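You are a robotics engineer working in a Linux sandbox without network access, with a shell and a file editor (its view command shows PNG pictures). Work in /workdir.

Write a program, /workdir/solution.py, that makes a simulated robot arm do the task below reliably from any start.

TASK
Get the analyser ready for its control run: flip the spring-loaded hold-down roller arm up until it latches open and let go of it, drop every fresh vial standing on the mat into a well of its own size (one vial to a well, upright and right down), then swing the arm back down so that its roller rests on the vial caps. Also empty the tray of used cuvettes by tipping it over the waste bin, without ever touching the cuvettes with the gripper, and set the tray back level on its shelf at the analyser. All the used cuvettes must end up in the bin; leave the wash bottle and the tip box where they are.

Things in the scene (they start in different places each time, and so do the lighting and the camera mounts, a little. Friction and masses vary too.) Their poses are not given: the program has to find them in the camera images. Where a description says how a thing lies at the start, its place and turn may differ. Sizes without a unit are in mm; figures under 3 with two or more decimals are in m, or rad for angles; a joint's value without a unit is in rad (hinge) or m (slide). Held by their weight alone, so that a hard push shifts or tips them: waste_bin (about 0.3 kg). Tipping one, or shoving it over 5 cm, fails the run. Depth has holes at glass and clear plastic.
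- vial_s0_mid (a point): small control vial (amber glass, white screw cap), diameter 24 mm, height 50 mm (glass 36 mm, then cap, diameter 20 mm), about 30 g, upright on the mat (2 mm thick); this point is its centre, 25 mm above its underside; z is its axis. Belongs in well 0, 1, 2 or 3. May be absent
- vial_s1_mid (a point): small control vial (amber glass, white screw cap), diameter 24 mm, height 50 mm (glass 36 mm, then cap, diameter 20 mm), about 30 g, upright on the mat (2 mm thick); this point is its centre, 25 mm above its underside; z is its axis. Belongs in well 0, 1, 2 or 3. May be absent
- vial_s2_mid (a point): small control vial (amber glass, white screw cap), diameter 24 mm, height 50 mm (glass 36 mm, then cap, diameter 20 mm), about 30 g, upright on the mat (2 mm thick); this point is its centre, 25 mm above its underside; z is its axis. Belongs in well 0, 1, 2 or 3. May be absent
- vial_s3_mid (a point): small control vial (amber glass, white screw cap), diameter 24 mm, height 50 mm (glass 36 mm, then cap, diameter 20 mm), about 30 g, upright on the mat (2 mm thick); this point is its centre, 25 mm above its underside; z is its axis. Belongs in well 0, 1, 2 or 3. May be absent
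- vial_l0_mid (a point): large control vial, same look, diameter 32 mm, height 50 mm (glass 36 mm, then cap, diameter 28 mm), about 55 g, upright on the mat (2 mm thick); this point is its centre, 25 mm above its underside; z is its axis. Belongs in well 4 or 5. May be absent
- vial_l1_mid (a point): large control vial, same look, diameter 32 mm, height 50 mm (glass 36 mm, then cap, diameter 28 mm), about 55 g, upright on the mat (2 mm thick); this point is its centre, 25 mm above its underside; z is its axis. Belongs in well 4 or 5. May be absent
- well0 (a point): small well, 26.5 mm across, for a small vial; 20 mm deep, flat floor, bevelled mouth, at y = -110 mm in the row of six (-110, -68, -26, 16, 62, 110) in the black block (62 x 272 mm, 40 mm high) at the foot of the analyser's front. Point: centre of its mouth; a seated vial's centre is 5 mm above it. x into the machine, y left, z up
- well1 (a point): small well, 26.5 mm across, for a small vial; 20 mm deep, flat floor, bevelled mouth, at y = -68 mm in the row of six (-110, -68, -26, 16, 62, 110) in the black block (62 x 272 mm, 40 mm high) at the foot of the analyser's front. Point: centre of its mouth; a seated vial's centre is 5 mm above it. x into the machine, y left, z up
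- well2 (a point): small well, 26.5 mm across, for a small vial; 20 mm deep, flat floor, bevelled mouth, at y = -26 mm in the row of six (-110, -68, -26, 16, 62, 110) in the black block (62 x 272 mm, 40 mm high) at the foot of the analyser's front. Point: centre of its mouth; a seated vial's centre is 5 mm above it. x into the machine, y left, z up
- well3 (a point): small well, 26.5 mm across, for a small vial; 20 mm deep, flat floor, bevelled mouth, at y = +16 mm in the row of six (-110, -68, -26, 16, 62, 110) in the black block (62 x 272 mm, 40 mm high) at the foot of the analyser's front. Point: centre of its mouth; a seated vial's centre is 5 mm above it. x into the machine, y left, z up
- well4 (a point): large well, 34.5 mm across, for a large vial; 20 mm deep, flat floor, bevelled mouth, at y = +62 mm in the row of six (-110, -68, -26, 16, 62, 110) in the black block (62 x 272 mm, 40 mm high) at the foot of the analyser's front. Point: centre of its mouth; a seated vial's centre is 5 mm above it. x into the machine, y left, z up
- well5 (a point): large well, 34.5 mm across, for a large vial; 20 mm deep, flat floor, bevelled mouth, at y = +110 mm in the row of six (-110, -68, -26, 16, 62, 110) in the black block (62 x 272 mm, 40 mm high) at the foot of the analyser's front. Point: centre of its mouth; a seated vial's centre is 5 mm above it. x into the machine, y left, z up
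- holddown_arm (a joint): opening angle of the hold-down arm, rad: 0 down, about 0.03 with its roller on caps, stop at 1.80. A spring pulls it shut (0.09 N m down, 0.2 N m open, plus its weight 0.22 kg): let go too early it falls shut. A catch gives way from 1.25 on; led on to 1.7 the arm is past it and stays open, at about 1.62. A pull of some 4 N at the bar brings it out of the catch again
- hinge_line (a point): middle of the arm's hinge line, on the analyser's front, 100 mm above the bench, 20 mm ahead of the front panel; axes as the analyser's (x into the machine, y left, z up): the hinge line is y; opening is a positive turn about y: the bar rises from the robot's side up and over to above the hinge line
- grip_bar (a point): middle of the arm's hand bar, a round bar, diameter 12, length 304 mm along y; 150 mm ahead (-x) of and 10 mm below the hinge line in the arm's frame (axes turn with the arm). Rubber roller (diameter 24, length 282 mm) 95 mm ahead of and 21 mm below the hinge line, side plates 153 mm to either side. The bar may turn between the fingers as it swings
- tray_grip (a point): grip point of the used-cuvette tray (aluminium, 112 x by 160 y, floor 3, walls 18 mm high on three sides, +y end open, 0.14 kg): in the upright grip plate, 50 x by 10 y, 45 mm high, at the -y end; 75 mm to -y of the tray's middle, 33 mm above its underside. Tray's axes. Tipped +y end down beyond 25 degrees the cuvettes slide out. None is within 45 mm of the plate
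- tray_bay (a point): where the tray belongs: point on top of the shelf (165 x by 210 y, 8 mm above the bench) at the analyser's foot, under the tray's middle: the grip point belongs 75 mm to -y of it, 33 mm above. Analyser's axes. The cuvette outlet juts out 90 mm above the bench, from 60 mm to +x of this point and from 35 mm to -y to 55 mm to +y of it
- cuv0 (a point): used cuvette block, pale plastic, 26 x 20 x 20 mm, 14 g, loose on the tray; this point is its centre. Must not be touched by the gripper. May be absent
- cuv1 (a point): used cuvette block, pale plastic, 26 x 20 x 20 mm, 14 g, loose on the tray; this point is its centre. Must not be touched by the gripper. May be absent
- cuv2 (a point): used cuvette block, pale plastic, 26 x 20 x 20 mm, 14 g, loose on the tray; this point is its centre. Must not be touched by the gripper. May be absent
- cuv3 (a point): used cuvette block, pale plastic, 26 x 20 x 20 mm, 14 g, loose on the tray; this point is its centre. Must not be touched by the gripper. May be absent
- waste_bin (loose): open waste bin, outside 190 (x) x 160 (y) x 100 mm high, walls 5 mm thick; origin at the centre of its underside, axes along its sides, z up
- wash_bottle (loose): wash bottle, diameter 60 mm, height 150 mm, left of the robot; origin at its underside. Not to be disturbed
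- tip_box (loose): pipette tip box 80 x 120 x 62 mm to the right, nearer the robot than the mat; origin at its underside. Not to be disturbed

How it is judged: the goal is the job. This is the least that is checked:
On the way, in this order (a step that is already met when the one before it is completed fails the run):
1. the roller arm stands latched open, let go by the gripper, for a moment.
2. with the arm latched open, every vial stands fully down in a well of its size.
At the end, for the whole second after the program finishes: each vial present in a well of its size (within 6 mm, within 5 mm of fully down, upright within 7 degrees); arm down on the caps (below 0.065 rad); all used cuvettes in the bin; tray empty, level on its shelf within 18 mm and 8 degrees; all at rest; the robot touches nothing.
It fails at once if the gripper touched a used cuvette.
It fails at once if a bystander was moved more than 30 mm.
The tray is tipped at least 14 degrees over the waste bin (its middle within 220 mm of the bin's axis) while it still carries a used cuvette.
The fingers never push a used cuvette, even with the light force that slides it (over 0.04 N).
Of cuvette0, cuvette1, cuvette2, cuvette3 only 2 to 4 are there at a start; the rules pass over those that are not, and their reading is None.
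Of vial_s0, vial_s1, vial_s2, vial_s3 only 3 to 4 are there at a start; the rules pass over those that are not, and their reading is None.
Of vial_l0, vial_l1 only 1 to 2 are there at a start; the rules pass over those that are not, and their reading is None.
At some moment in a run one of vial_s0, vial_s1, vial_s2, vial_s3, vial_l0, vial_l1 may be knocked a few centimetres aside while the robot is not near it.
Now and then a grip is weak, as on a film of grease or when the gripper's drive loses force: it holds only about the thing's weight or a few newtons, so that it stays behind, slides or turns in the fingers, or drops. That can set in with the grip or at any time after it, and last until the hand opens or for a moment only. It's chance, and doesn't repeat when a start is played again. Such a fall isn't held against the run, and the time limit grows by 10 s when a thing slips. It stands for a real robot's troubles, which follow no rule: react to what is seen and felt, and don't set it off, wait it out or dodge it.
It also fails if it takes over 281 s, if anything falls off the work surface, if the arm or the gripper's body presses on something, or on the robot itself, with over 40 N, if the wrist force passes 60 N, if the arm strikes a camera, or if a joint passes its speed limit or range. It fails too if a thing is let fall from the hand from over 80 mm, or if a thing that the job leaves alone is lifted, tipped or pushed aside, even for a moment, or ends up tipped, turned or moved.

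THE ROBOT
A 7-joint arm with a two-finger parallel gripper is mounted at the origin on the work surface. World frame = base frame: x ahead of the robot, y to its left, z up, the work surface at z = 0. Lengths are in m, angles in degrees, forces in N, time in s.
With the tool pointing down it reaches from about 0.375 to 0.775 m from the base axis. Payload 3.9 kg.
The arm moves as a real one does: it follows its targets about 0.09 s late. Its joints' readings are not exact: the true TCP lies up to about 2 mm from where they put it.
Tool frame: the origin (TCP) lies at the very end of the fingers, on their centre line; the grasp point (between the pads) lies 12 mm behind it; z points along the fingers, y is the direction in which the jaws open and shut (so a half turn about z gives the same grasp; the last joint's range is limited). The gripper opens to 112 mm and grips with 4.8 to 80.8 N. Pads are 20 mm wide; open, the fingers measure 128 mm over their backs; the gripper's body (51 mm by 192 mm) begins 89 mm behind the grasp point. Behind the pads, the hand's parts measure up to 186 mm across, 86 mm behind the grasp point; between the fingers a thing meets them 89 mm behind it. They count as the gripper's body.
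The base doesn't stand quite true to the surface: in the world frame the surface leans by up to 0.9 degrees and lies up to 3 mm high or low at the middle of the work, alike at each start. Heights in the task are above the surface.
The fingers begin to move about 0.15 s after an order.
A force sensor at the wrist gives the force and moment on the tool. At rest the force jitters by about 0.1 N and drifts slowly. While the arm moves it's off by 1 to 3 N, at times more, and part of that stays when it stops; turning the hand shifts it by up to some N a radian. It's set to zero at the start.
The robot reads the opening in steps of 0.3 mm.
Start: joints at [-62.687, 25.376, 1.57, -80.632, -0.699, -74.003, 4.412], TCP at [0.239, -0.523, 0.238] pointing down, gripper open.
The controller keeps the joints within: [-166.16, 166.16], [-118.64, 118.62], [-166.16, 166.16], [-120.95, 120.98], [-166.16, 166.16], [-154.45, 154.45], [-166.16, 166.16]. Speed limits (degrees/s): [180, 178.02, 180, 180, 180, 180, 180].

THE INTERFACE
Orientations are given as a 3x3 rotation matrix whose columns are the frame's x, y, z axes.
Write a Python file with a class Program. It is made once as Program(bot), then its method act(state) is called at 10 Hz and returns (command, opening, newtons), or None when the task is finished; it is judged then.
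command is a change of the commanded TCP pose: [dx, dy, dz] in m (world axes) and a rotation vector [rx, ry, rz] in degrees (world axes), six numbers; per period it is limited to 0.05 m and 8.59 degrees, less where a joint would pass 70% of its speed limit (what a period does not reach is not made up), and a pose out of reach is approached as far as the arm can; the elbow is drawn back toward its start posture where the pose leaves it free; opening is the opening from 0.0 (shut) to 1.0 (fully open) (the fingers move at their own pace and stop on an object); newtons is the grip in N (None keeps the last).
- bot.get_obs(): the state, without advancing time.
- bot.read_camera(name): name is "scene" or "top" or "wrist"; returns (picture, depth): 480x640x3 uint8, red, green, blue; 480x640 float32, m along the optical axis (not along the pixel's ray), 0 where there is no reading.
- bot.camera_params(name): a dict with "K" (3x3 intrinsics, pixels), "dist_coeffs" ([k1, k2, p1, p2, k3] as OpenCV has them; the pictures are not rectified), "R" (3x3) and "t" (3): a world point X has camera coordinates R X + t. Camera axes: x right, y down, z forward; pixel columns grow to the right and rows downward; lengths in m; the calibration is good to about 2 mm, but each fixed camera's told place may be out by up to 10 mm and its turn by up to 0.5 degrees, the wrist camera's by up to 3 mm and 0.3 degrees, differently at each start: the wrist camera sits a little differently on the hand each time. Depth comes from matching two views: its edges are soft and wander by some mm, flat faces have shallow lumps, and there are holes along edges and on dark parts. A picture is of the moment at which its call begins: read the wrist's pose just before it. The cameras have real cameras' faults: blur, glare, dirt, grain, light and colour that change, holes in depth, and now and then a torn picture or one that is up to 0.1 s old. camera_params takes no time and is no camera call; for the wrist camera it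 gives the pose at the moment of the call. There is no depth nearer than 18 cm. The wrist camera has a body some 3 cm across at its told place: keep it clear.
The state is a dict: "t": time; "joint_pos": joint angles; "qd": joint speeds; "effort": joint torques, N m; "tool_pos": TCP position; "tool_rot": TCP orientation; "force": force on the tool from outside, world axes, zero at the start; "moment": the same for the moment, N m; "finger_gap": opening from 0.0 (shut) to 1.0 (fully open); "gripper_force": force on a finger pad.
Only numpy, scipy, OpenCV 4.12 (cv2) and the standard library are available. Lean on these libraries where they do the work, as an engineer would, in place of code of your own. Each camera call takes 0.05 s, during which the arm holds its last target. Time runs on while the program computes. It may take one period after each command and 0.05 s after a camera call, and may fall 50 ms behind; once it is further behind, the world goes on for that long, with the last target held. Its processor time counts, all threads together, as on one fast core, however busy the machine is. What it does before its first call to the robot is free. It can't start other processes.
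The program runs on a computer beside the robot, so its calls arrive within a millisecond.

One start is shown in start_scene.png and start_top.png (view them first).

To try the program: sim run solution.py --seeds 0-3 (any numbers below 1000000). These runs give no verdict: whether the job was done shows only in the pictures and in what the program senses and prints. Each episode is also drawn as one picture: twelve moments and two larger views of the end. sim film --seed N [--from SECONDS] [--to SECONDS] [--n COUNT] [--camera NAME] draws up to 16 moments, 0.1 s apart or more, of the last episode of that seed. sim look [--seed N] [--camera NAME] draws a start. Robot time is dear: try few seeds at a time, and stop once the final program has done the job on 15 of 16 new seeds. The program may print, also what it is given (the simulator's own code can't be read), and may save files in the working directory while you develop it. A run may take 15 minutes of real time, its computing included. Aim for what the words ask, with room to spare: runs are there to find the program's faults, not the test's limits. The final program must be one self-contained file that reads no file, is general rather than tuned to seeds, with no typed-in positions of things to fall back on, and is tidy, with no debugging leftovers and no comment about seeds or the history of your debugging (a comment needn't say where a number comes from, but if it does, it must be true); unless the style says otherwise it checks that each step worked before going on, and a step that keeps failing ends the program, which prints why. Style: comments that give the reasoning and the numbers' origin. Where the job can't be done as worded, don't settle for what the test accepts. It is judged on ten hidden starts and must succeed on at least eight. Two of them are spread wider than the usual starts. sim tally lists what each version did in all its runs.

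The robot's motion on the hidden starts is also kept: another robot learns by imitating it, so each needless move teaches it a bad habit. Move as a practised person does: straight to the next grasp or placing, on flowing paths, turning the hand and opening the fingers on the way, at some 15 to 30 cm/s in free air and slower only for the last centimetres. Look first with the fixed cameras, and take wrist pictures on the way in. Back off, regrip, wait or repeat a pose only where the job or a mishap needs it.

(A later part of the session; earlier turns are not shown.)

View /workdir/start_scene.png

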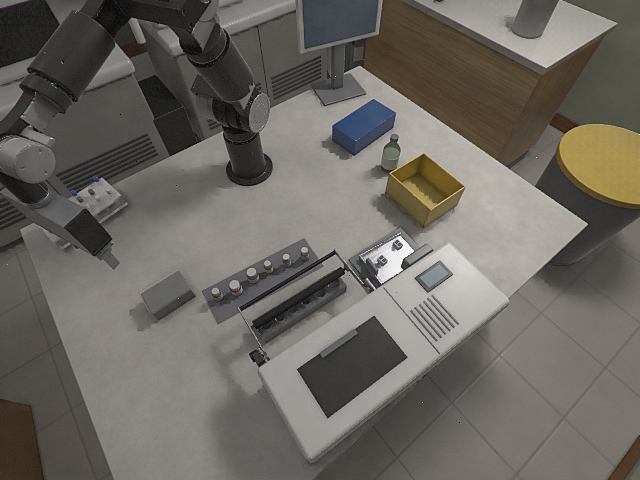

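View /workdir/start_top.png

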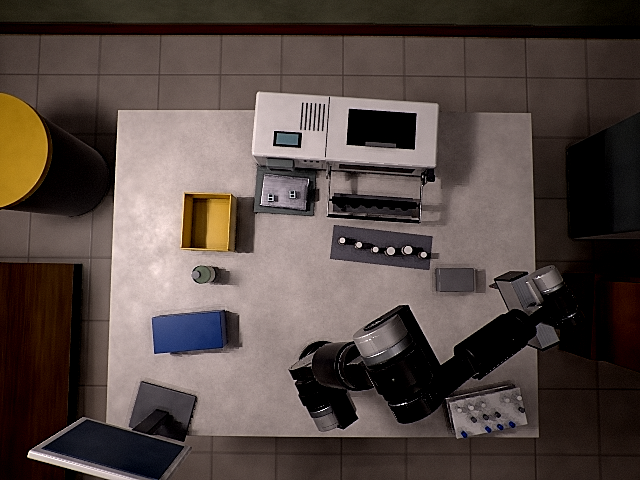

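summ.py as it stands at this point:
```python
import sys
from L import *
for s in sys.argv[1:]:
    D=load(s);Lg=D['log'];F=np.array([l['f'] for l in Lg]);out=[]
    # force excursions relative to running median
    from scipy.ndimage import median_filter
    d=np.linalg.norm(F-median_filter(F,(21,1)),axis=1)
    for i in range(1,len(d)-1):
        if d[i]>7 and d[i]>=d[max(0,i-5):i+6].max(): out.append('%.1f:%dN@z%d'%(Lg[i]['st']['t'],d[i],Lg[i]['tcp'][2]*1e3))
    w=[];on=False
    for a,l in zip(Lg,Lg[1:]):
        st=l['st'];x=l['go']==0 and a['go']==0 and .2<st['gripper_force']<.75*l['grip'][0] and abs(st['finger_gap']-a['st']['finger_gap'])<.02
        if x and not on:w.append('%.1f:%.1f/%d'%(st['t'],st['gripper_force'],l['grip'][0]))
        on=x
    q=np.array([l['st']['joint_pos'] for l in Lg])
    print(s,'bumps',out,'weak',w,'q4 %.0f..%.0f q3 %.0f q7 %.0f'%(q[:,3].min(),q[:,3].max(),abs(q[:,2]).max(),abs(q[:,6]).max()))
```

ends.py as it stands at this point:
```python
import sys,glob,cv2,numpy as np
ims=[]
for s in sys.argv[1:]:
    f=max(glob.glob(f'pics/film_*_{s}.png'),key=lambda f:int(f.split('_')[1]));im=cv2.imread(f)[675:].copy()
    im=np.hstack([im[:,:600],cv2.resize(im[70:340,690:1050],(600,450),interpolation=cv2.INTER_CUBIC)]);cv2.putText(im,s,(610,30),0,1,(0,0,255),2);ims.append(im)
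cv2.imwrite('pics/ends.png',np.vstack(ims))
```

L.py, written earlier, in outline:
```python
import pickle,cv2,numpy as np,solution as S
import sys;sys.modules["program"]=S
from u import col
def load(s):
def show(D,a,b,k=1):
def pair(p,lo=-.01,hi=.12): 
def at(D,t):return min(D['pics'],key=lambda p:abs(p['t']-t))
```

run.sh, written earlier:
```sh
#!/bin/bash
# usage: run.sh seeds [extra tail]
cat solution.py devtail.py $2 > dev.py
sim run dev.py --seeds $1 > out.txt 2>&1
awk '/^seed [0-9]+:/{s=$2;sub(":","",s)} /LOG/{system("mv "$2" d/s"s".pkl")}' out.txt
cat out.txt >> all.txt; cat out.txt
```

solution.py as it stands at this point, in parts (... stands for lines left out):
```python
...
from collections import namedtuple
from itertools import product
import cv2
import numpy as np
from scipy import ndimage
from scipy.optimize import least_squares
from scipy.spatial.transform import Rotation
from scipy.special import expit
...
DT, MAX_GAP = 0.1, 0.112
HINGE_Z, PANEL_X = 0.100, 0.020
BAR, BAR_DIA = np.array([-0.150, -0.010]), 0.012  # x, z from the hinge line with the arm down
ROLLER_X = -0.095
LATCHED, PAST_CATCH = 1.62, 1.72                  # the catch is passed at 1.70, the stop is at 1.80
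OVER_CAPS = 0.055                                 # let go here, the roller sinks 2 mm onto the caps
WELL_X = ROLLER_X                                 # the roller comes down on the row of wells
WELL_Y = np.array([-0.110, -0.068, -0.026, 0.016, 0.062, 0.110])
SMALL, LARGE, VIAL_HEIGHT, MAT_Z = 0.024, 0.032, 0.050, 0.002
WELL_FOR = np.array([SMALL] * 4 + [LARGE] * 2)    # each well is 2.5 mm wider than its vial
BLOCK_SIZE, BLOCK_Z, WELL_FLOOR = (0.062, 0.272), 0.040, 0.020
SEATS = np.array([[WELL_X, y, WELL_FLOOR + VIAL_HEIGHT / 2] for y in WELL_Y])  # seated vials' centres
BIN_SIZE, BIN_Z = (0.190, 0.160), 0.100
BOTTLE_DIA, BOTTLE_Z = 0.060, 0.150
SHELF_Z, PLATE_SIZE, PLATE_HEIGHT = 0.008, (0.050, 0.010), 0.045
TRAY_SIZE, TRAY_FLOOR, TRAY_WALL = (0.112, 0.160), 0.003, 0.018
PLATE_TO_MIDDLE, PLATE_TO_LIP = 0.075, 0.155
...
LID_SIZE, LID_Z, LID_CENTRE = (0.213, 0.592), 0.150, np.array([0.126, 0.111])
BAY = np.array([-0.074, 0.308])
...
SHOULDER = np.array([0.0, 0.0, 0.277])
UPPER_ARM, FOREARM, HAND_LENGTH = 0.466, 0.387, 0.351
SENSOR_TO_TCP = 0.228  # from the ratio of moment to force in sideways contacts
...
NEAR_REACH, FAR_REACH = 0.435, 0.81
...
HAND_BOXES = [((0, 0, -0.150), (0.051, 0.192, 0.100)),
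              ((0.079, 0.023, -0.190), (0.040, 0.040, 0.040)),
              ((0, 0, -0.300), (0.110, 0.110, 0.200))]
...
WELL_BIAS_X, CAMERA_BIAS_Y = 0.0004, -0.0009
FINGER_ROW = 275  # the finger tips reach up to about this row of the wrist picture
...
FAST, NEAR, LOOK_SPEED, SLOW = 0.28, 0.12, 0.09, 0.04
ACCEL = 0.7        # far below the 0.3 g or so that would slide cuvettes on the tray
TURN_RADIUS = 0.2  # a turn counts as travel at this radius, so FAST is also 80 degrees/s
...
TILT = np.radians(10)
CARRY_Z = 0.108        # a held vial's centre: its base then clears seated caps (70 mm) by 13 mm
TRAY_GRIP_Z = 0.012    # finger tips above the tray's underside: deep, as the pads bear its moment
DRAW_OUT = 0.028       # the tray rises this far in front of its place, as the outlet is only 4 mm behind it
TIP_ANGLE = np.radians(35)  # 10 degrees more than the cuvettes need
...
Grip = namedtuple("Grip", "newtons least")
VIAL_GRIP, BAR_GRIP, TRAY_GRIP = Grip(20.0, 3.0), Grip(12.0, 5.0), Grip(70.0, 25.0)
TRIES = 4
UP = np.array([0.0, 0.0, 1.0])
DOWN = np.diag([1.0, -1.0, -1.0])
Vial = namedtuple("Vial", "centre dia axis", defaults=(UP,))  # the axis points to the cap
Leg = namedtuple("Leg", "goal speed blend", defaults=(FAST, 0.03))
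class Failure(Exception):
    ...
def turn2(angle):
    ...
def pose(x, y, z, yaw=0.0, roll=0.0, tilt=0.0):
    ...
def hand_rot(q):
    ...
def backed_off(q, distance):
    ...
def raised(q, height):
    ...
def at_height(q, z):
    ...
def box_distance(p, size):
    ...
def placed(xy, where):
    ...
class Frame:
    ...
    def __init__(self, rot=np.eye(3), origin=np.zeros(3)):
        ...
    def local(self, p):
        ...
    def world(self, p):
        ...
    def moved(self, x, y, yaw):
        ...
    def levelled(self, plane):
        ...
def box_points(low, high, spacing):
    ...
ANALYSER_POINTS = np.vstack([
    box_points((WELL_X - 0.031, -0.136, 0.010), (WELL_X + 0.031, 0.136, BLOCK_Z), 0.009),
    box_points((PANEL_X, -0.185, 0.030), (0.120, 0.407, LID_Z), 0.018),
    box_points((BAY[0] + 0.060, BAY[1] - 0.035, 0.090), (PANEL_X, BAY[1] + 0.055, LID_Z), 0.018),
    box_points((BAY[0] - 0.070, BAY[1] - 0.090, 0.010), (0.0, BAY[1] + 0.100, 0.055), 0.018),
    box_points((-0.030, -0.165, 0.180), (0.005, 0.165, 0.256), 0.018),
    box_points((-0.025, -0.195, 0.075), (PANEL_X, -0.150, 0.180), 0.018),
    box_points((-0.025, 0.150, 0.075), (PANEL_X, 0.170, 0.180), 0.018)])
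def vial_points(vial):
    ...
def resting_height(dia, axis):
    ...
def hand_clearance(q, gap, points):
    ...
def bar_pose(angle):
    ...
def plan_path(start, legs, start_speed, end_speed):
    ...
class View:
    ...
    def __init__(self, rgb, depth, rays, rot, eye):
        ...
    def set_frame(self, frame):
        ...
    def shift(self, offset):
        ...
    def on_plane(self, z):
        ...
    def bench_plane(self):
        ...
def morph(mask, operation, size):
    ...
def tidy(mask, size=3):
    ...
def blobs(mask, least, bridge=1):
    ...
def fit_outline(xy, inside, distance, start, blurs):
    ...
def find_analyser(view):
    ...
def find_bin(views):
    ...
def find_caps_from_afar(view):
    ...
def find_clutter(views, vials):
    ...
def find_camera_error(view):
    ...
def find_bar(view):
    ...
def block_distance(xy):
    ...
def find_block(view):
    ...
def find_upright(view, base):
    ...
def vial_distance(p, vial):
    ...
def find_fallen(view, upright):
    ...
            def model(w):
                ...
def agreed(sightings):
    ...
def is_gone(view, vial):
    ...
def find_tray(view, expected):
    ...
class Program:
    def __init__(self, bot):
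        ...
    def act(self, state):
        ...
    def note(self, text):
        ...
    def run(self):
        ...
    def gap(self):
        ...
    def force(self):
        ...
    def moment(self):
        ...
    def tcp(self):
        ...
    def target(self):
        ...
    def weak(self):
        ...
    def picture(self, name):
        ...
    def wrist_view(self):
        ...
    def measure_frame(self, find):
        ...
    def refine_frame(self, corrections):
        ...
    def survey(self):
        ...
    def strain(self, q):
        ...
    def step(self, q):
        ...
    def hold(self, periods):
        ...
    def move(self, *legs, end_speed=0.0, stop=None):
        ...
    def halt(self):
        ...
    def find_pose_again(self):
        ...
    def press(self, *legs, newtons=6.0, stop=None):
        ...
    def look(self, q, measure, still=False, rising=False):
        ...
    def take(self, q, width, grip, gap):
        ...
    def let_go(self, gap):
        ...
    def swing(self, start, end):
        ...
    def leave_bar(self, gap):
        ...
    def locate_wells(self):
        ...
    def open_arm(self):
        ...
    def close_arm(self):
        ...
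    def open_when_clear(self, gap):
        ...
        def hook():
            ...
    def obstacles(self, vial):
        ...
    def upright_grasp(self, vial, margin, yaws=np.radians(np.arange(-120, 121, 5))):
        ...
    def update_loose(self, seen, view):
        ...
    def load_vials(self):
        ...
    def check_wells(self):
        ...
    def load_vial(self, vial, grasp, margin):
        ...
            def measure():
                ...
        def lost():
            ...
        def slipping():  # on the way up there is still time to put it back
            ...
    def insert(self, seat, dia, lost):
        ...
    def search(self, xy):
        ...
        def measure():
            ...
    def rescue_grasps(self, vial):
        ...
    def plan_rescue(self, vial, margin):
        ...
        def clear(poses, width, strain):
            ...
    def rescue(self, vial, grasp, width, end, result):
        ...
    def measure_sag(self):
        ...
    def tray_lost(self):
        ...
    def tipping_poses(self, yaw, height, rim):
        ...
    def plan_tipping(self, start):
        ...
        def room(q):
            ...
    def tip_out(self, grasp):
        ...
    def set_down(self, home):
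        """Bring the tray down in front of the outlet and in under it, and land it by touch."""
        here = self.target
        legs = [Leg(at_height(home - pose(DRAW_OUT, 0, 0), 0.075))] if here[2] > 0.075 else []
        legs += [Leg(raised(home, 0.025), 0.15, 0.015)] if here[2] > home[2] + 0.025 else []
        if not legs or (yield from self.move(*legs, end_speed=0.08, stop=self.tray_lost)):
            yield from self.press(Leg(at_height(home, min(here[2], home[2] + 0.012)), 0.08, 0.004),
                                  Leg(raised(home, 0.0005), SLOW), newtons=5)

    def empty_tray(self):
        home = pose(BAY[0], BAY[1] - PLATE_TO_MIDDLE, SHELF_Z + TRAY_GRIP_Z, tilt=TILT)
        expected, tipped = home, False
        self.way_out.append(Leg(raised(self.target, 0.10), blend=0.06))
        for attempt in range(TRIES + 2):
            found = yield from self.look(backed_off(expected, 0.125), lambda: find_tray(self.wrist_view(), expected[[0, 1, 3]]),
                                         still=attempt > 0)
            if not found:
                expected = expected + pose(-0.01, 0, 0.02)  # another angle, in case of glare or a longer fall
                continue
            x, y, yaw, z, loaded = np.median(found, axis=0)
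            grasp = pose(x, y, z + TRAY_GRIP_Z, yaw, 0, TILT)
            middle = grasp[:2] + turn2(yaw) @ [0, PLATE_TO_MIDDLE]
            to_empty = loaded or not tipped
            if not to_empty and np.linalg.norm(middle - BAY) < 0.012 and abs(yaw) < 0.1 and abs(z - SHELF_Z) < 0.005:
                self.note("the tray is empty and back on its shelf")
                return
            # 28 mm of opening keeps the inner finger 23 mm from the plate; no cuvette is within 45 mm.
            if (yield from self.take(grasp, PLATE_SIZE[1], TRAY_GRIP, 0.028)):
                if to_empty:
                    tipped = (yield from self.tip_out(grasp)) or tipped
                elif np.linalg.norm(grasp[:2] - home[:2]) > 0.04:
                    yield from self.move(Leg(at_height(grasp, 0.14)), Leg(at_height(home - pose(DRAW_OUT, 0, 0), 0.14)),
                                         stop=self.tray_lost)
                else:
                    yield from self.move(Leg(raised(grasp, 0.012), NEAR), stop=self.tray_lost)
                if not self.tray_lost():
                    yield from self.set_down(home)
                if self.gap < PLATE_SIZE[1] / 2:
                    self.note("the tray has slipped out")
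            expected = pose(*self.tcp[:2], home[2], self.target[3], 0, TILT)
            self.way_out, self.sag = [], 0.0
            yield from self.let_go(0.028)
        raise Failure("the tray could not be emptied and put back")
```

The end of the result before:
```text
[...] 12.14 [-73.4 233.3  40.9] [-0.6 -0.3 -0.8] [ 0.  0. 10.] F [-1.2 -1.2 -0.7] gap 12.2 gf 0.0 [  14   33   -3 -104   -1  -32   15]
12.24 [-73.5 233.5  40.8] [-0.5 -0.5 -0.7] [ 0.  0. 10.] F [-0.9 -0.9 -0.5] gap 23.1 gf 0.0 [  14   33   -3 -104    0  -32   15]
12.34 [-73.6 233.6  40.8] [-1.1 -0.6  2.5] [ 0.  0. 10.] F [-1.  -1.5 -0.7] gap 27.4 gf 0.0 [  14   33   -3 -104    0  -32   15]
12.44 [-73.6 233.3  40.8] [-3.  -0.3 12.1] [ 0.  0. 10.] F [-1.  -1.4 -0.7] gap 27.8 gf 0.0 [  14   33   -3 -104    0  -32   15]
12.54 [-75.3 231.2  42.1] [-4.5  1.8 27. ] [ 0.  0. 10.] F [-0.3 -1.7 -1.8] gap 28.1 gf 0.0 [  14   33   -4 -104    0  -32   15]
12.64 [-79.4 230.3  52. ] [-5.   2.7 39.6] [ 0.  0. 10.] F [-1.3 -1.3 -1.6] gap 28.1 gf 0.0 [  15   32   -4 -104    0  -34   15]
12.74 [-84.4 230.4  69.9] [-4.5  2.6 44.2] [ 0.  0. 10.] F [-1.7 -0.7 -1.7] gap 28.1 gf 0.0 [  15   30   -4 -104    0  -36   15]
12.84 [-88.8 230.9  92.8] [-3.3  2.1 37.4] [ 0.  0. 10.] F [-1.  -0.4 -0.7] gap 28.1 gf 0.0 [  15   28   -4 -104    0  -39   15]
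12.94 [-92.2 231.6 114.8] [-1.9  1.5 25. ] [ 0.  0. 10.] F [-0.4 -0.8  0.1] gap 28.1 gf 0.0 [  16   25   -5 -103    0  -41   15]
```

```bash
cd /workdir && cat > exp8.py <<'E'
_Q=Program
class Program(_Q):
    left=0; did=set(); phase='open'
    def load_vials(s):
        s.phase='close'; yield from ()
    def act(s,st):
        r=super().act(st)
        if r is None: return r
        k=int(s.bin[1]*1000)%2; z=s.tcp[2]
        if s.gap_order==0 and s.gap<.014:
            w=None
            if s.grip is BAR_GRIP and s.phase=='open' and z>(.12,.225)[k]: w='open'
            if s.grip is BAR_GRIP and s.phase=='close' and s.tcp[0]<(-.02,-.1)[k]: w='close'
            if s.grip is TRAY_GRIP and z>(.022,.035)[k]: w='tray'
            if w and w not in s.did: s.did.add(w); s.left=3; print('INJECT',w,k,round(st['t'],1))
        if s.left: s.left-=1; return r[0],.16,r[2]
        return r
E
./run.sh 30,31 exp8.py; python3 summ.py 30 31;python3 ends.py 30 31; sim tally | tail -2
```

View /workdir/pics/ends.png

```text
seed 30: ran (35.71 s, 0.16 s of it while the program computed)
  peaks (forces smoothed over 0.04 s; joint_speed as a share of its limit): {'wrist_N': 27.99, 'joint_speed': 0.5}
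  printed:
    LOG d/r782584773.pkl
      0.0 s  found the analyser, the bin and 6 vials
    INJECT open 0 4.4
      8.7 s  the arm is latched open
    INJECT close 0 11.9
     14.0 s  the arm is down
    INJECT tray 0 18.2
     19.2 s  the tray has slipped out
     34.4 s  the tray is empty and back on its shelf
     34.4 s  done
seed 31: ran (36.49 s, 0.34 s of it while the program computed)
  peaks (forces smoothed over 0.04 s; joint_speed as a share of its limit): {'wrist_N': 19.2, 'joint_speed': 0.47}
  printed:
    LOG d/r782626703.pkl
      0.0 s  found the analyser, the bin and 5 vials
    INJECT open 1 5.5
      8.9 s  the arm is latched open
    INJECT close 1 12.8
     13.4 s  the bar has slipped out
     15.0 s  the arm is down
    INJECT tray 1 19.3
     20.6 s  the tray has slipped out
     35.1 s  the tray is empty and back on its shelf
     35.1 s  done
seed 30 drawn, picture: /workdir/pics/film_78_30.png
seed 31 drawn, picture: /workdir/pics/film_78_31.png
2 run
30 bumps ['4.9:8N@z201', '11.5:7N@z234', '19.2:19N@z52'] weak ['4.8:2.0/12', '12.3:0.6/12', '18.1:51.3/70', '23.2:34.6/70'] q4 -112..-53 q3 12 q7 73
31 bumps ['5.5:7N@z236', '6.2:7N@z242', '11.8:13N@z235', '20.4:18N@z23'] weak ['5.8:0.2/12', '20.4:9.3/70'] q4 -106..-48 q3 13 q7 80
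version 19, dev.py: 2 runs, on seeds 30-31; peak wrist force 28 N, highest fall 62 mm, largest shift of a thing to be left alone 0 mm
The program as it stands hasn't run.
```

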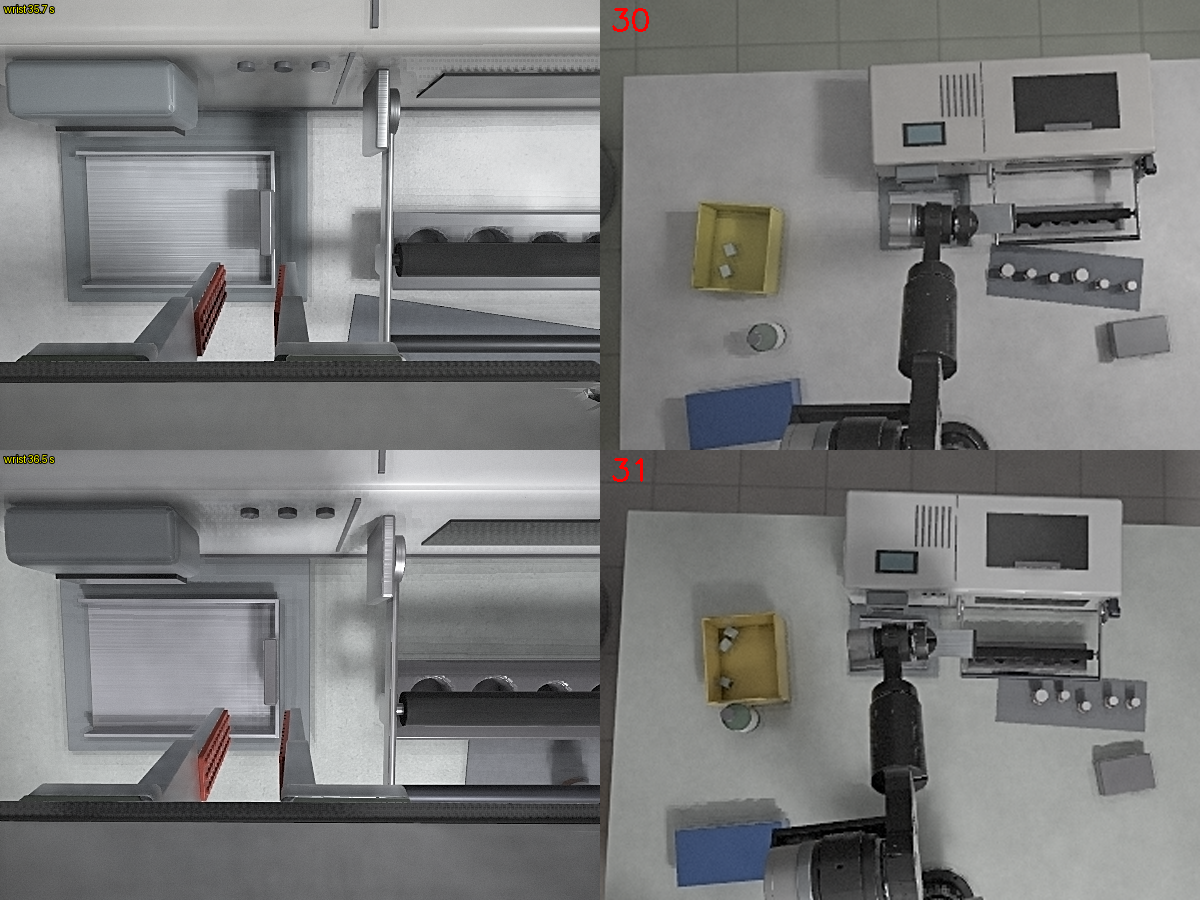

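```bash
cd /workdir && python3 -c "
from L import *
D=load(30);show(D,18,20,1);print();D=load(31);show(D,19.2,21.2,1)"
cat > e8.py <<'E'
exec(open('ed.py').read())
rep("Leg(raised(home, 0.0005), SLOW), newtons=5)","Leg(raised(home, 0.0005), SLOW), newtons=5, stop=self.tray_lost)")
rep('''                    self.note("the tray has slipped out")
''','''                    self.note("the tray has slipped out")
                    yield from self.halt()
''')
save()
E
python3 e8.py; sed -i "s/s.left=3; print/s.left=3 if w=='tray' else 7; s.op=.16 if w=='tray' else .4; print/; s/return r\[0\],.16,r\[2\]/return r[0],s.op,r[2]/" exp8.py;./run.sh 30,31 exp8.py; python3 summ.py 30 31
```

```text
18.06 [-73.7 236.1  21.5] [-4.1  0.3 22.6] [-2.  0. 10.] F [-1.  -1.8 -3.9] gap 9.9 gf 51.3 [  -1   31    3 -111   -3  -28    5]
18.21 [-75.3 236.   32.7] [-10.2   0.3  20.6] [-2.  0. 10.] F [-1.  -1.9 -4.4] gap 9.9 gf 50.7 [  -1   30    3 -111   -2  -29    5]
18.36 [-76.3 236.   48.4] [-18.7   0.3  19. ] [-2.  0. 10.] F [ 0.7 -2.1 -2.5] gap 9.9 gf 50.7 [   0   28    2 -111   -2  -30    5]
18.51 [-86.  236.   33.7] [-2.5 -0.7  5.3] [-2.  0. 10.] F [-0.4 -2.  -1.3] gap 15.9 gf 0.0 [   0   26    2 -112   -1  -31    4]
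18.71 [-93.  235.9  45. ] [10.9 -1.6 -9.1] [-1.  0. 10.] F [-1.4 -1.3  1.2] gap 17.9 gf 0.0 [   0   25    2 -112   -1  -32    4]
18.81 [-88.2 235.2  42.5] [ 12.3  -1.9 -10. ] [-0.  0. 10.] F [-1.9 -2.1 -0.4] gap 17.9 gf 0.0 [   0   25    2 -112   -1  -32    3]
18.91 [-80.9 233.9  38.1] [  6.9  -0.9 -11.2] [ 0.  0. 10.] F [-1.  -2.  -1.1] gap 15.2 gf 0.0 [  -1   26    2 -111   -1  -32    2]
19.01 [-76.3 233.3  32.6] [ 2.3 -0.3 -9.5] [ 0.  0. 10.] F [ 0.  -1.9 -0.4] gap 4.6 gf 0.0 [  -1   27    2 -110   -1  -32    1]
19.11 [-76.1 233.3  26.2] [ 2.1 -0.3  0. ] [ 0.  0. 10.] F [-3.5 -1.5  6.9] gap 0.7 gf 4.9 [  -1   28    2 -110   -1  -32    1]
19.21 [-73.7 233.5  52.2] [-0.3 -0.5  0.5] [ 0.  0. 10.] F [-4.5 -3.1 18.8] gap 0.3 gf 9.6 [  -1   28    2 -110    0  -32    1]
19.31 [-73.5 233.3  52.5] [-0.5 -0.3  0.3] [ 0.  0. 10.] F [-3.1  0.2 11.6] gap 0.3 gf 6.1 [  -1   28    2 -110    0  -32    0]
19.41 [-73.5 232.4  52.7] [-0.5  0.6  0. ] [ 0.  0. 10.] F [-0.7 -3.1  3.6] gap 3.3 gf 2.2 [  -1   28    2 -110    0  -32    0]
19.51 [-73.9 231.5  52.8] [-0.1  1.5 -0.1] [ 0.  0. 10.] F [-0.8 -2.1  1.7] gap 13.9 gf 1.0 [  -1   28    2 -110    0  -32    0]
19.61 [-74.  231.7  53.1] [-0.7  1.3  2.5] [ 0.  0. 10.] F [-1.  -1.7 -0.2] gap 25.1 gf 0.1 [  -1   28    2 -109    0  -32    0]
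19.71 [-73.9 232.3  53.5] [-2.8  0.7 10.5] [ 0.  0. 10.] F [-0.4 -1.3 -0.6] gap 27.8 gf 0.0 [   0   28    1 -109    0  -32    0]
19.81 [-76.6 232.7  54.3] [-3.4  0.4 23.8] [ 0.  0. 10.] F [-0.6 -1.5 -1.4] gap 28.1 gf 0.0 [   0   28    1 -109    1  -32    0]
19.91 [-79.8 232.9  62.9] [-4.9  0.4 35. ] [ 0.  0. 10.] F [-0.7 -1.1 -2. ] gap 28.1 gf 0.0 [   0   27    1 -109    1  -33   -1]

19.20 [-76.6 227.9  30.5] [-8.7  0.4 22.1] [-2.  0. 10.] F [-3.4 -0.8 -2.8] gap 9.6 gf 70.0 [   6   34    3 -103   -6  -33   16]
19.30 [-77.2 228.4  44.7] [-17.1  -0.   21.1] [-2.  0. 10.] F [-1.1  0.1 -1.4] gap 9.6 gf 70.0 [   6   33    3 -103   -6  -34   15]
19.40 [-84.5 228.4  57.1] [-16.1  -0.   26.9] [-2.  0. 10.] F [-3.2 -0.7 -2.3] gap 9.6 gf 70.0 [   6   31    3 -104   -5  -35   15]
19.50 [-93.9 228.2  49.2] [3.2 1.8 6.4] [-1.  0. 10.] F [-3.5  0.3 -0.9] gap 12.2 gf 0.0 [   6   29    3 -104   -5  -36   15]
19.70 [-96.9 228.5  65.3] [ 15.9   3.2 -15.8] [-1.  0. 10.] F [-4.2  0.3 -0. ] gap 17.9 gf 0.0 [   7   27    2 -105   -4  -38   14]
19.85 [-89.5 230.1  56.9] [ 15.5   2.9 -11.9] [ 0.  0. 10.] F [-3.4  0.6 -0.5] gap 17.9 gf 0.0 [   7   29    2 -103   -4  -38   14]
20.00 [-80.8 232.9  40.9] [  6.8   0.1 -10.3] [ 0.  0. 10.] F [-3.2  0.6 -0.8] gap 10.3 gf 0.0 [   6   31    3 -102   -4  -38   13]
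20.15 [-74.8 233.6  35.5] [ 0.8 -0.6 -9.4] [ 0.  0. 10.] F [-2.9 -0.2 -0.6] gap 0.7 gf 0.0 [   6   31    3 -101   -4  -38   12]
20.25 [-72.1 234.4  31.2] [-1.9 -1.4 -8.5] [ 0.  0. 10.] F [-3.3  0.4  0.1] gap 0.3 gf 0.0 [   6   32    3 -101   -4  -37   12]
20.35 [-71.  232.4  27.2] [-3.   0.6 -6.7] [ 0.  0. 10.] F [-2.8 -0.1 -0.1] gap 0.3 gf 0.0 [   6   32    3 -101   -4  -36   12]
20.45 [-71.6 231.   24. ] [-2.4  2.  -0. ] [ 0.  0. 10.] F [-6.4  2.4 18.2] gap 0.3 gf 9.3 [   6   33    2 -101   -4  -36   12]
20.55 [-71.6 231.   53.8] [-2.4  2.   0.1] [ 0.  0. 10.] F [-4.1  1.4 17.9] gap 0.3 gf 9.0 [   6   33    2 -101   -4  -36   12]
20.65 [-71.8 231.   53.9] [-2.2  2.   0. ] [ 0.  0. 10.] F [ 0.6  1.2 14.8] gap 0.3 gf 7.2 [   7   33    2 -101   -4  -36   12]
20.75 [-72.2 231.5  53.9] [-1.8  1.5  0. ] [ 0.  0. 10.] F [-1.9  3.6 16. ] gap 3.0 gf 8.0 [   7   33    2 -101   -4  -36   12]
20.85 [-72.4 232.2  54. ] [-1.6  0.8 -0.1] [ 0.  0. 10.] F [-3.   2.8 14.9] gap 13.9 gf 7.4 [   7   33    2 -101   -4  -36   12]
20.95 [-72.9 231.7  53.9] [-1.7  1.2  2.8] [ 0.  0. 10.] F [-2.1  1.3  5.4] gap 25.1 gf 2.5 [   7   33    2 -101   -3  -36   11]
21.05 [-73.3 231.7  54. ] [-3.1  1.  11.1] [ 0.  0. 10.] F [-2.   2.1  5.4] gap 27.8 gf 2.7 [   7   33    1 -101   -3  -36   11]
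21.15 [-75.7 231.4  54.5] [-3.7  1.1 24.5] [ 0.  0. 10.] F [-2.1  0.7 -0.8] gap 28.1 gf 0.3 [   7   33    1 -101   -3  -36   11]
seed 30: ran (40.09 s, 0.09 s of it while the program computed)
  peaks (forces smoothed over 0.04 s; joint_speed as a share of its limit): {'wrist_N': 10.92, 'joint_speed': 0.5}
  printed:
    LOG d/r915664188.pkl
      0.0 s  found the analyser, the bin and 6 vials
    INJECT open 0 4.3
      5.6 s  the bar has slipped out
     14.7 s  the arm is latched open
    INJECT close 0 18.0
     19.3 s  the bar has slipped out
     20.8 s  the arm is down
    INJECT tray 0 24.9
     38.7 s  the tray is empty and back on its shelf
     38.7 s  done
seed 31: ran (34.72 s, 0.12 s of it while the program computed)
  peaks (forces smoothed over 0.04 s; joint_speed as a share of its limit): {'wrist_N': 11.51, 'joint_speed': 0.47}
  printed:
    LOG d/r915615579.pkl
      0.0 s  found the analyser, the bin and 5 vials
    INJECT open 1 5.4
      8.5 s  the arm is latched open
    INJECT close 1 12.4
     15.0 s  the arm is down
    INJECT tray 1 19.3
     20.2 s  the tray has slipped out
     33.4 s  the tray is empty and back on its shelf
     33.4 s  done
seed 30 drawn, picture: /workdir/pics/film_80_30.png
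seed 31 drawn, picture: /workdir/pics/film_80_31.png
2 run
30 bumps ['10.0:7N@z79', '11.2:8N@z229', '17.6:7N@z234'] weak ['33.4:46.8/70'] q4 -112..-53 q3 12 q7 72
31 bumps ['5.5:8N@z236', '11.4:13N@z235', '13.6:10N@z85'] weak [] q4 -105..-48 q3 13 q7 80
```

```bash
cd /workdir && python3 -m pyflakes solution.py 2>&1 | head; awk 'length>125{print FILENAME": "FNR": "length}' solution.py; python3 - <<'E'
import re,ast
s=open('solution.py').read();t=ast.parse(s)
names={n.id for n in ast.walk(t) if isinstance(n,ast.Name) and isinstance(n.ctx,ast.Store)}|{n.name for n in ast.walk(t) if isinstance(n,ast.FunctionDef)}|{n.attr for n in ast.walk(t) if isinstance(n,ast.Attribute) and isinstance(n.ctx,ast.Store)}
print([n for n in names if len(re.findall(r'\b'+n+r'\b',s))<2]); print(len(s.splitlines()))
E
sed -n 20,85p solution.py; sed -n '/def load_vials/,/def rescue_grasps/p' solution.py
```

```text
solution.py: 1111: 129
solution.py: 1156: 127
solution.py: 1229: 132
solution.py: 1265: 128
['act']
1294
cv2.setNumThreads(1)  # processor time counts for all threads together, so more of them gain nothing

# ---- Sizes from the task description ----
DT, MAX_GAP = 0.1, 0.112
HINGE_Z, PANEL_X = 0.100, 0.020
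BAR, BAR_DIA = np.array([-0.150, -0.010]), 0.012  # x, z from the hinge line with the arm down
ROLLER_X = -0.095
LATCHED, PAST_CATCH = 1.62, 1.72                  # the catch is passed at 1.70, the stop is at 1.80
OVER_CAPS = 0.055                                 # let go here, the roller sinks 2 mm onto the caps
WELL_X = ROLLER_X                                 # the roller comes down on the row of wells
WELL_Y = np.array([-0.110, -0.068, -0.026, 0.016, 0.062, 0.110])
SMALL, LARGE, VIAL_HEIGHT, MAT_Z = 0.024, 0.032, 0.050, 0.002
WELL_FOR = np.array([SMALL] * 4 + [LARGE] * 2)    # each well is 2.5 mm wider than its vial
BLOCK_SIZE, BLOCK_Z, WELL_FLOOR = (0.062, 0.272), 0.040, 0.020
SEATS = np.array([[WELL_X, y, WELL_FLOOR + VIAL_HEIGHT / 2] for y in WELL_Y])  # seated vials' centres
BIN_SIZE, BIN_Z = (0.190, 0.160), 0.100
BOTTLE_DIA, BOTTLE_Z = 0.060, 0.150
SHELF_Z, PLATE_SIZE, PLATE_HEIGHT = 0.008, (0.050, 0.010), 0.045
TRAY_SIZE, TRAY_FLOOR, TRAY_WALL = (0.112, 0.160), 0.003, 0.018
PLATE_TO_MIDDLE, PLATE_TO_LIP = 0.075, 0.155

# ---- The analyser's own build, measured in depth pictures, in its frame ----
LID_SIZE, LID_Z, LID_CENTRE = (0.213, 0.592), 0.150, np.array([0.126, 0.111])
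BAY = np.array([-0.074, 0.308])

# ---- The robot: link lengths fitted to its joint readings ----
SHOULDER = np.array([0.0, 0.0, 0.277])
UPPER_ARM, FOREARM, HAND_LENGTH = 0.466, 0.387, 0.351
SENSOR_TO_TCP = 0.228  # from the ratio of moment to force in sideways contacts
# Shoulder-to-wrist distance: the elbow meets its limit at 0.425 and is straight at 0.85.
NEAR_REACH, FAR_REACH = 0.435, 0.81
# Gripper body, wrist camera and wrist as (centre, size) boxes in the tool frame.
HAND_BOXES = [((0, 0, -0.150), (0.051, 0.192, 0.100)),
              ((0.079, 0.023, -0.190), (0.040, 0.040, 0.040)),
              ((0, 0, -0.300), (0.110, 0.110, 0.200))]
# Aim at the wells this far off their measured place: the middle of the range of aims with which a
# held vial was found to go in without touching.  The y part holds for the vials' places too.
WELL_BIAS_X, CAMERA_BIAS_Y = 0.0004, -0.0009
FINGER_ROW = 275  # the finger tips reach up to about this row of the wrist picture

# ---- Choices ----
FAST, NEAR, LOOK_SPEED, SLOW = 0.28, 0.12, 0.09, 0.04
ACCEL = 0.7        # far below the 0.3 g or so that would slide cuvettes on the tray
TURN_RADIUS = 0.2  # a turn counts as travel at this radius, so FAST is also 80 degrees/s
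# The camera stands 79 mm ahead of the fingers and 190 mm up: over a well an upright hand would
# put it on the open arm's bar.  Leaning the hand back by 10 degrees leaves some 25 mm between them.
TILT = np.radians(10)
CARRY_Z = 0.108        # a held vial's centre: its base then clears seated caps (70 mm) by 13 mm
TRAY_GRIP_Z = 0.012    # finger tips above the tray's underside: deep, as the pads bear its moment
DRAW_OUT = 0.028       # the tray rises this far in front of its place, as the outlet is only 4 mm behind it
TIP_ANGLE = np.radians(35)  # 10 degrees more than the cuvettes need
# Grip forces, and the pad force below which a grip is not trusted.  A vial that meets a well's rim
# should not tilt between the pads, yet slide before the wrist is overloaded; the bar must turn
# between them; the tray hangs 75 mm out from its plate.
Grip = namedtuple("Grip", "newtons least")
VIAL_GRIP, BAR_GRIP, TRAY_GRIP = Grip(20.0, 3.0), Grip(12.0, 5.0), Grip(70.0, 25.0)
TRIES = 4

UP = np.array([0.0, 0.0, 1.0])
DOWN = np.diag([1.0, -1.0, -1.0])
Vial = namedtuple("Vial", "centre dia axis", defaults=(UP,))  # the axis points to the cap
Leg = namedtuple("Leg", "goal speed blend", defaults=(FAST, 0.03))


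class Failure(Exception):
    """A step cannot be done; the program stops and prints the reason."""
    def load_vials(self):
        dropped = False
        for _ in range(len(WELL_Y) + 3 * TRIES):
            if not self.loose and not (yield from self.check_wells()):
                dropped = True
            if not self.loose and len(self.seated) < self.vial_count:
                yield from self.search(self.spots[0])
            if not self.loose:
                break
            # Fallen vials first, as they may roll away or lie across a well; then the nearest.
            order = sorted(self.loose, key=lambda v: (v.axis[2] > 0.98, np.linalg.norm(v.centre - self.tcp)))
            for margin, vial in product((0.0015, -0.002), order):
                grasp = self.upright_grasp(vial, margin)
                rescue = self.plan_rescue(vial, margin) if grasp is None and vial.dia else None
                if grasp is not None or rescue:
                    break
            else:
                raise Failure("the remaining vials lie where the hand cannot get at them")
            in_order = yield from (self.rescue(vial, *rescue) if rescue else self.load_vial(vial, grasp, margin))
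            if not in_order:
                dropped = True
                yield from self.search(self.tcp[:2])
        sizes = list(WELL_FOR[list(self.seated)])
        # A shortfall with nothing dropped and nothing more to be found was a miscount from afar.
        if self.loose or sizes.count(SMALL) < 3 or LARGE not in sizes or dropped and len(sizes) < self.vial_count:
            raise Failure(f"only {len(sizes)} of {self.vial_count} vials could be put in their wells")

    def check_wells(self):
        """On the way up to the bar, see that each filled well has a cap right over it at the seated height."""
        above = pose(WELL_X - 0.035, np.clip(self.target[1], -0.04, 0.06), 0.19, tilt=TILT)
        pictures = yield from self.look(above, lambda: find_upright(self.wrist_view(), WELL_FLOOR), rising=True)
        unseated = {well for well in self.seated
                    if all(np.linalg.norm(vial.centre - SEATS[well]) > 0.006 for seen in pictures for vial in seen)}
        if unseated:
            self.note("a vial does not stand properly in its well")
            self.seated -= unseated
        return not unseated

    def load_vial(self, vial, grasp, margin):
        """One try at one vial.  Returns False if it got away and has to be looked for."""
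        for still in (False, True):
            views = []

            def measure():
                views.append(self.wrist_view())
                return find_upright(views[-1], vial.centre[2] - VIAL_HEIGHT / 2)

            # From 100 mm out the cap is in front of the fingers and clear of their shadow in the depth.
            seen = agreed((yield from self.look(backed_off(grasp, 0.10), measure, still)))
            self.update_loose(seen, views[-1])
            if not any(v is vial for v in self.loose):
                break
        else:
            self.note("no upright vial where one should be")
            self.loose = [v for v in self.loose if v is not vial]
            yield from self.search(vial.centre[:2])
            return True
        # A vial that was knocked a little way can still be taken on this approach.
        nearby = [v for v in seen if np.linalg.norm(v.centre - vial.centre) < 0.045]
        if not nearby:
            self.note("a vial has been moved")
            return True
        vial = min(nearby, key=lambda v: np.linalg.norm(v.centre - grasp[:3]))
        grasp = self.upright_grasp(vial, min(margin, 0), [grasp[3]])
        if grasp is None:
            return True
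        free = [i for i in np.flatnonzero(WELL_FOR == vial.dia) if i not in self.seated]
        if not free:
            raise Failure("there is no free well of this vial's size")
        well = min(free, key=lambda i: abs(WELL_Y[i] - vial.centre[1]))

        if not (yield from self.take(grasp, vial.dia, VIAL_GRIP, vial.dia + 0.010)):
            self.note("missed the vial")
            self.way_out = [Leg(backed_off(grasp, 0.08))]
            return True
        # The jaws centre the vial between them; along the pads it stays where it stood.
        ahead = (vial.centre - self.tcp + [0, CAMERA_BIAS_Y, 0])[:2] @ turn2(grasp[3])[:, 0]
        seat = pose(*SEATS[well] + [-ahead, 0, 0.001], tilt=TILT)
        seat[:2] += self.well_offset

        def lost():
            return self.gap < vial.dia - 0.007  # less than its cap

        def slipping():  # on the way up there is still time to put it back
            return lost() or self.weak() and np.linalg.norm(self.target[:2] - grasp[:2]) < 0.008

        carried = yield from self.move(Leg(raised(grasp, 0.012), 0.08), Leg(at_height(grasp, max(CARRY_Z, grasp[2] + 0.04))),
                                       Leg(at_height(seat, CARRY_Z)), Leg(raised(seat, 0.033), NEAR),
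                                       end_speed=SLOW, stop=slipping)
        if carried:
            yield from self.find_pose_again()
            if (yield from self.insert(seat, vial.dia, lost)):
                self.loose = [v for v in self.loose if v is not vial]
                self.seated.add(well)
                self.note(f"vial in well {well}")
                yield from self.let_go(vial.dia + 0.008)
                self.way_out = [Leg(backed_off(seat, 0.11), blend=0.06) if self.loose else Leg(backed_off(seat, 0.06))]
                return True
        yield from self.halt()
        if not lost():
            self.note("putting the vial back to take it afresh")
            if carried:
                yield from self.move(Leg(at_height(seat, CARRY_Z)), Leg(at_height(grasp, CARRY_Z)),
                                     Leg(raised(grasp, 0.03), NEAR), end_speed=SLOW, stop=lost)
            if not lost():
                yield from self.press(Leg(grasp, SLOW), stop=lost)
        # Lost when the tips had barely cleared its cap, it has only stayed behind.
        in_place = np.linalg.norm(self.tcp - grasp[:3]) < 0.05 or not lost()
        self.note("the vial stayed behind" if in_place else "the vial has dropped")
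        yield from self.let_go(vial.dia + 0.010)
        self.way_out = [Leg(at_height(self.target, max(self.target[2], 0.10)))]
        if not in_place:
            self.loose = [v for v in self.loose if v is not vial]
        elif carried and not (yield from self.locate_wells()):  # it jammed: were the wells badly measured?
            raise Failure("the wells can no longer be seen")
        return in_place

    def insert(self, seat, dia, lost):
        """Lower the held vial into its well; True once it is deep enough to let go.

        The mouth is 19 mm above the seat and leaves 1.25 mm of play.  The descent is slow, so that
        the arm's tracking error dies down before the mouth, and unbroken, as joints that have
        stopped start again with a jerk.  If the vial meets the rim, friction hides which way it is
        pushed, but the moment about its base shows which side touches; the hand moves away from that.
        """
        lever = SENSOR_TO_TCP * hand_rot(seat)[:, 2] - VIAL_HEIGHT / 2 * UP
        aim, rim = seat.copy(), None
        for _ in range(TRIES):
            rest, rest_moment, q, ways = self.force, self.moment, self.target, []
            for _ in range(25):
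                if lost():
                    return False
                push, height = self.force - rest, self.tcp[2] - seat[2]
                # A large vial can tip and wedge until sqrt(34.5^2 - 32^2) = 13 mm of it is past the bevel.
                # One that has slid in the fingers, perhaps as far as its cap, meets the floor early.
                floor = rim - 0.015 if rim else 0.026 if self.gap < dia - 0.0025 else 0.011
                if height < (0.004 if rim else 0.007) or push[2] > 5 and height < floor:
                    self.well_offset += 0.4 * np.clip(q[:2] - seat[:2], -0.002, 0.002)
                    yield from self.step(at_height(q, self.tcp[2] + 0.001 if push[2] > 5 else seat[2] + 0.002))
                    return True
                if push[2] < 5:
                    q[2] = max(seat[2], q[2] - (0.0035 if height > 0.027 else 0.0026))
                    sideways = np.linalg.norm(push[:2])
                    if sideways > 3.5:  # more than the sensor's error in motion: rubbing on the wall
                        q[:2] += 0.0004 * push[:2] / sideways
                else:
                    rim = rim or height
                    moment = self.moment - rest_moment - np.cross(lever, push)
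                    way = np.array([moment[1], -moment[0]]) / push[2]
                    ways.append(way / max(np.linalg.norm(way), dia / 3))
                    if len(ways) > 4 and height > rim - 0.002:
                        break
                    # Rising 0.07 mm per newton above 12 N keeps the stiff arm's pressure light.
                    q = at_height(q, self.tcp[2] + 0.00007 * (push[2] - 12)) + pose(*0.0007 * ways[-1], 0)
                yield from self.step(q)
            self.note("the vial has caught on the well's mouth")
            if ways:
                aim[:2] += 0.002 * np.mean(ways[:3], axis=0)
            yield from self.move(Leg(raised(aim, 0.019 + (rim or 0.019)), 0.08))
        return False

    def search(self, xy):
        """Look over the bench, first round xy, until every vial is accounted for."""
        def measure():
            views.append(self.wrist_view())
            upright = [v for base in (MAT_Z, WELL_FLOOR, BLOCK_Z) for v in find_upright(views[-1], base)
                       if (base != MAT_Z) == (box_distance(v.centre[:2] - [WELL_X, 0], BLOCK_SIZE) < 0)]
            return upright + find_fallen(views[-1], upright)

        # From 25 cm up the camera takes in 30 cm ahead of the hand and 30 cm to either side.
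        side = np.clip(xy[1], -0.25, 0.1)
        for x, y, z, tilt in ((-0.27, side, 0.25, TILT), (-0.15, side, 0.20, TILT), (-0.27, -0.25, 0.25, TILT),
                              (-0.27, 0.15, 0.25, TILT), (-0.34, side, 0.30, -TILT)):
            views = []
            seen = agreed((yield from self.look(pose(x, y, z, tilt=tilt), measure, still=True)))
            strays = []
            for vial in seen:
                well = np.argmin(np.abs(WELL_Y - vial.centre[1]))
                off_seat = np.linalg.norm(vial.centre - SEATS[well])
                if off_seat < 0.007 and vial.dia == WELL_FOR[well] and vial.axis[2] > 0.98:
                    self.seated.add(well)
                elif off_seat >= 0.007 or well not in self.seated:
                    strays.append(vial)
                    if off_seat < 0.020:  # too near to be another vial: this well's own is askew
                        self.seated.discard(well)
            self.update_loose(strays, views[-1])
            self.note(f"{len(self.seated)} vials seated, {len(self.loose)} loose, "
                      f"{sum(v.axis[2] < 0.98 for v in self.loose)} of them fallen")
            if len(self.seated) + len(self.loose) >= self.vial_count:
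                return

    def rescue_grasps(self, vial):
```

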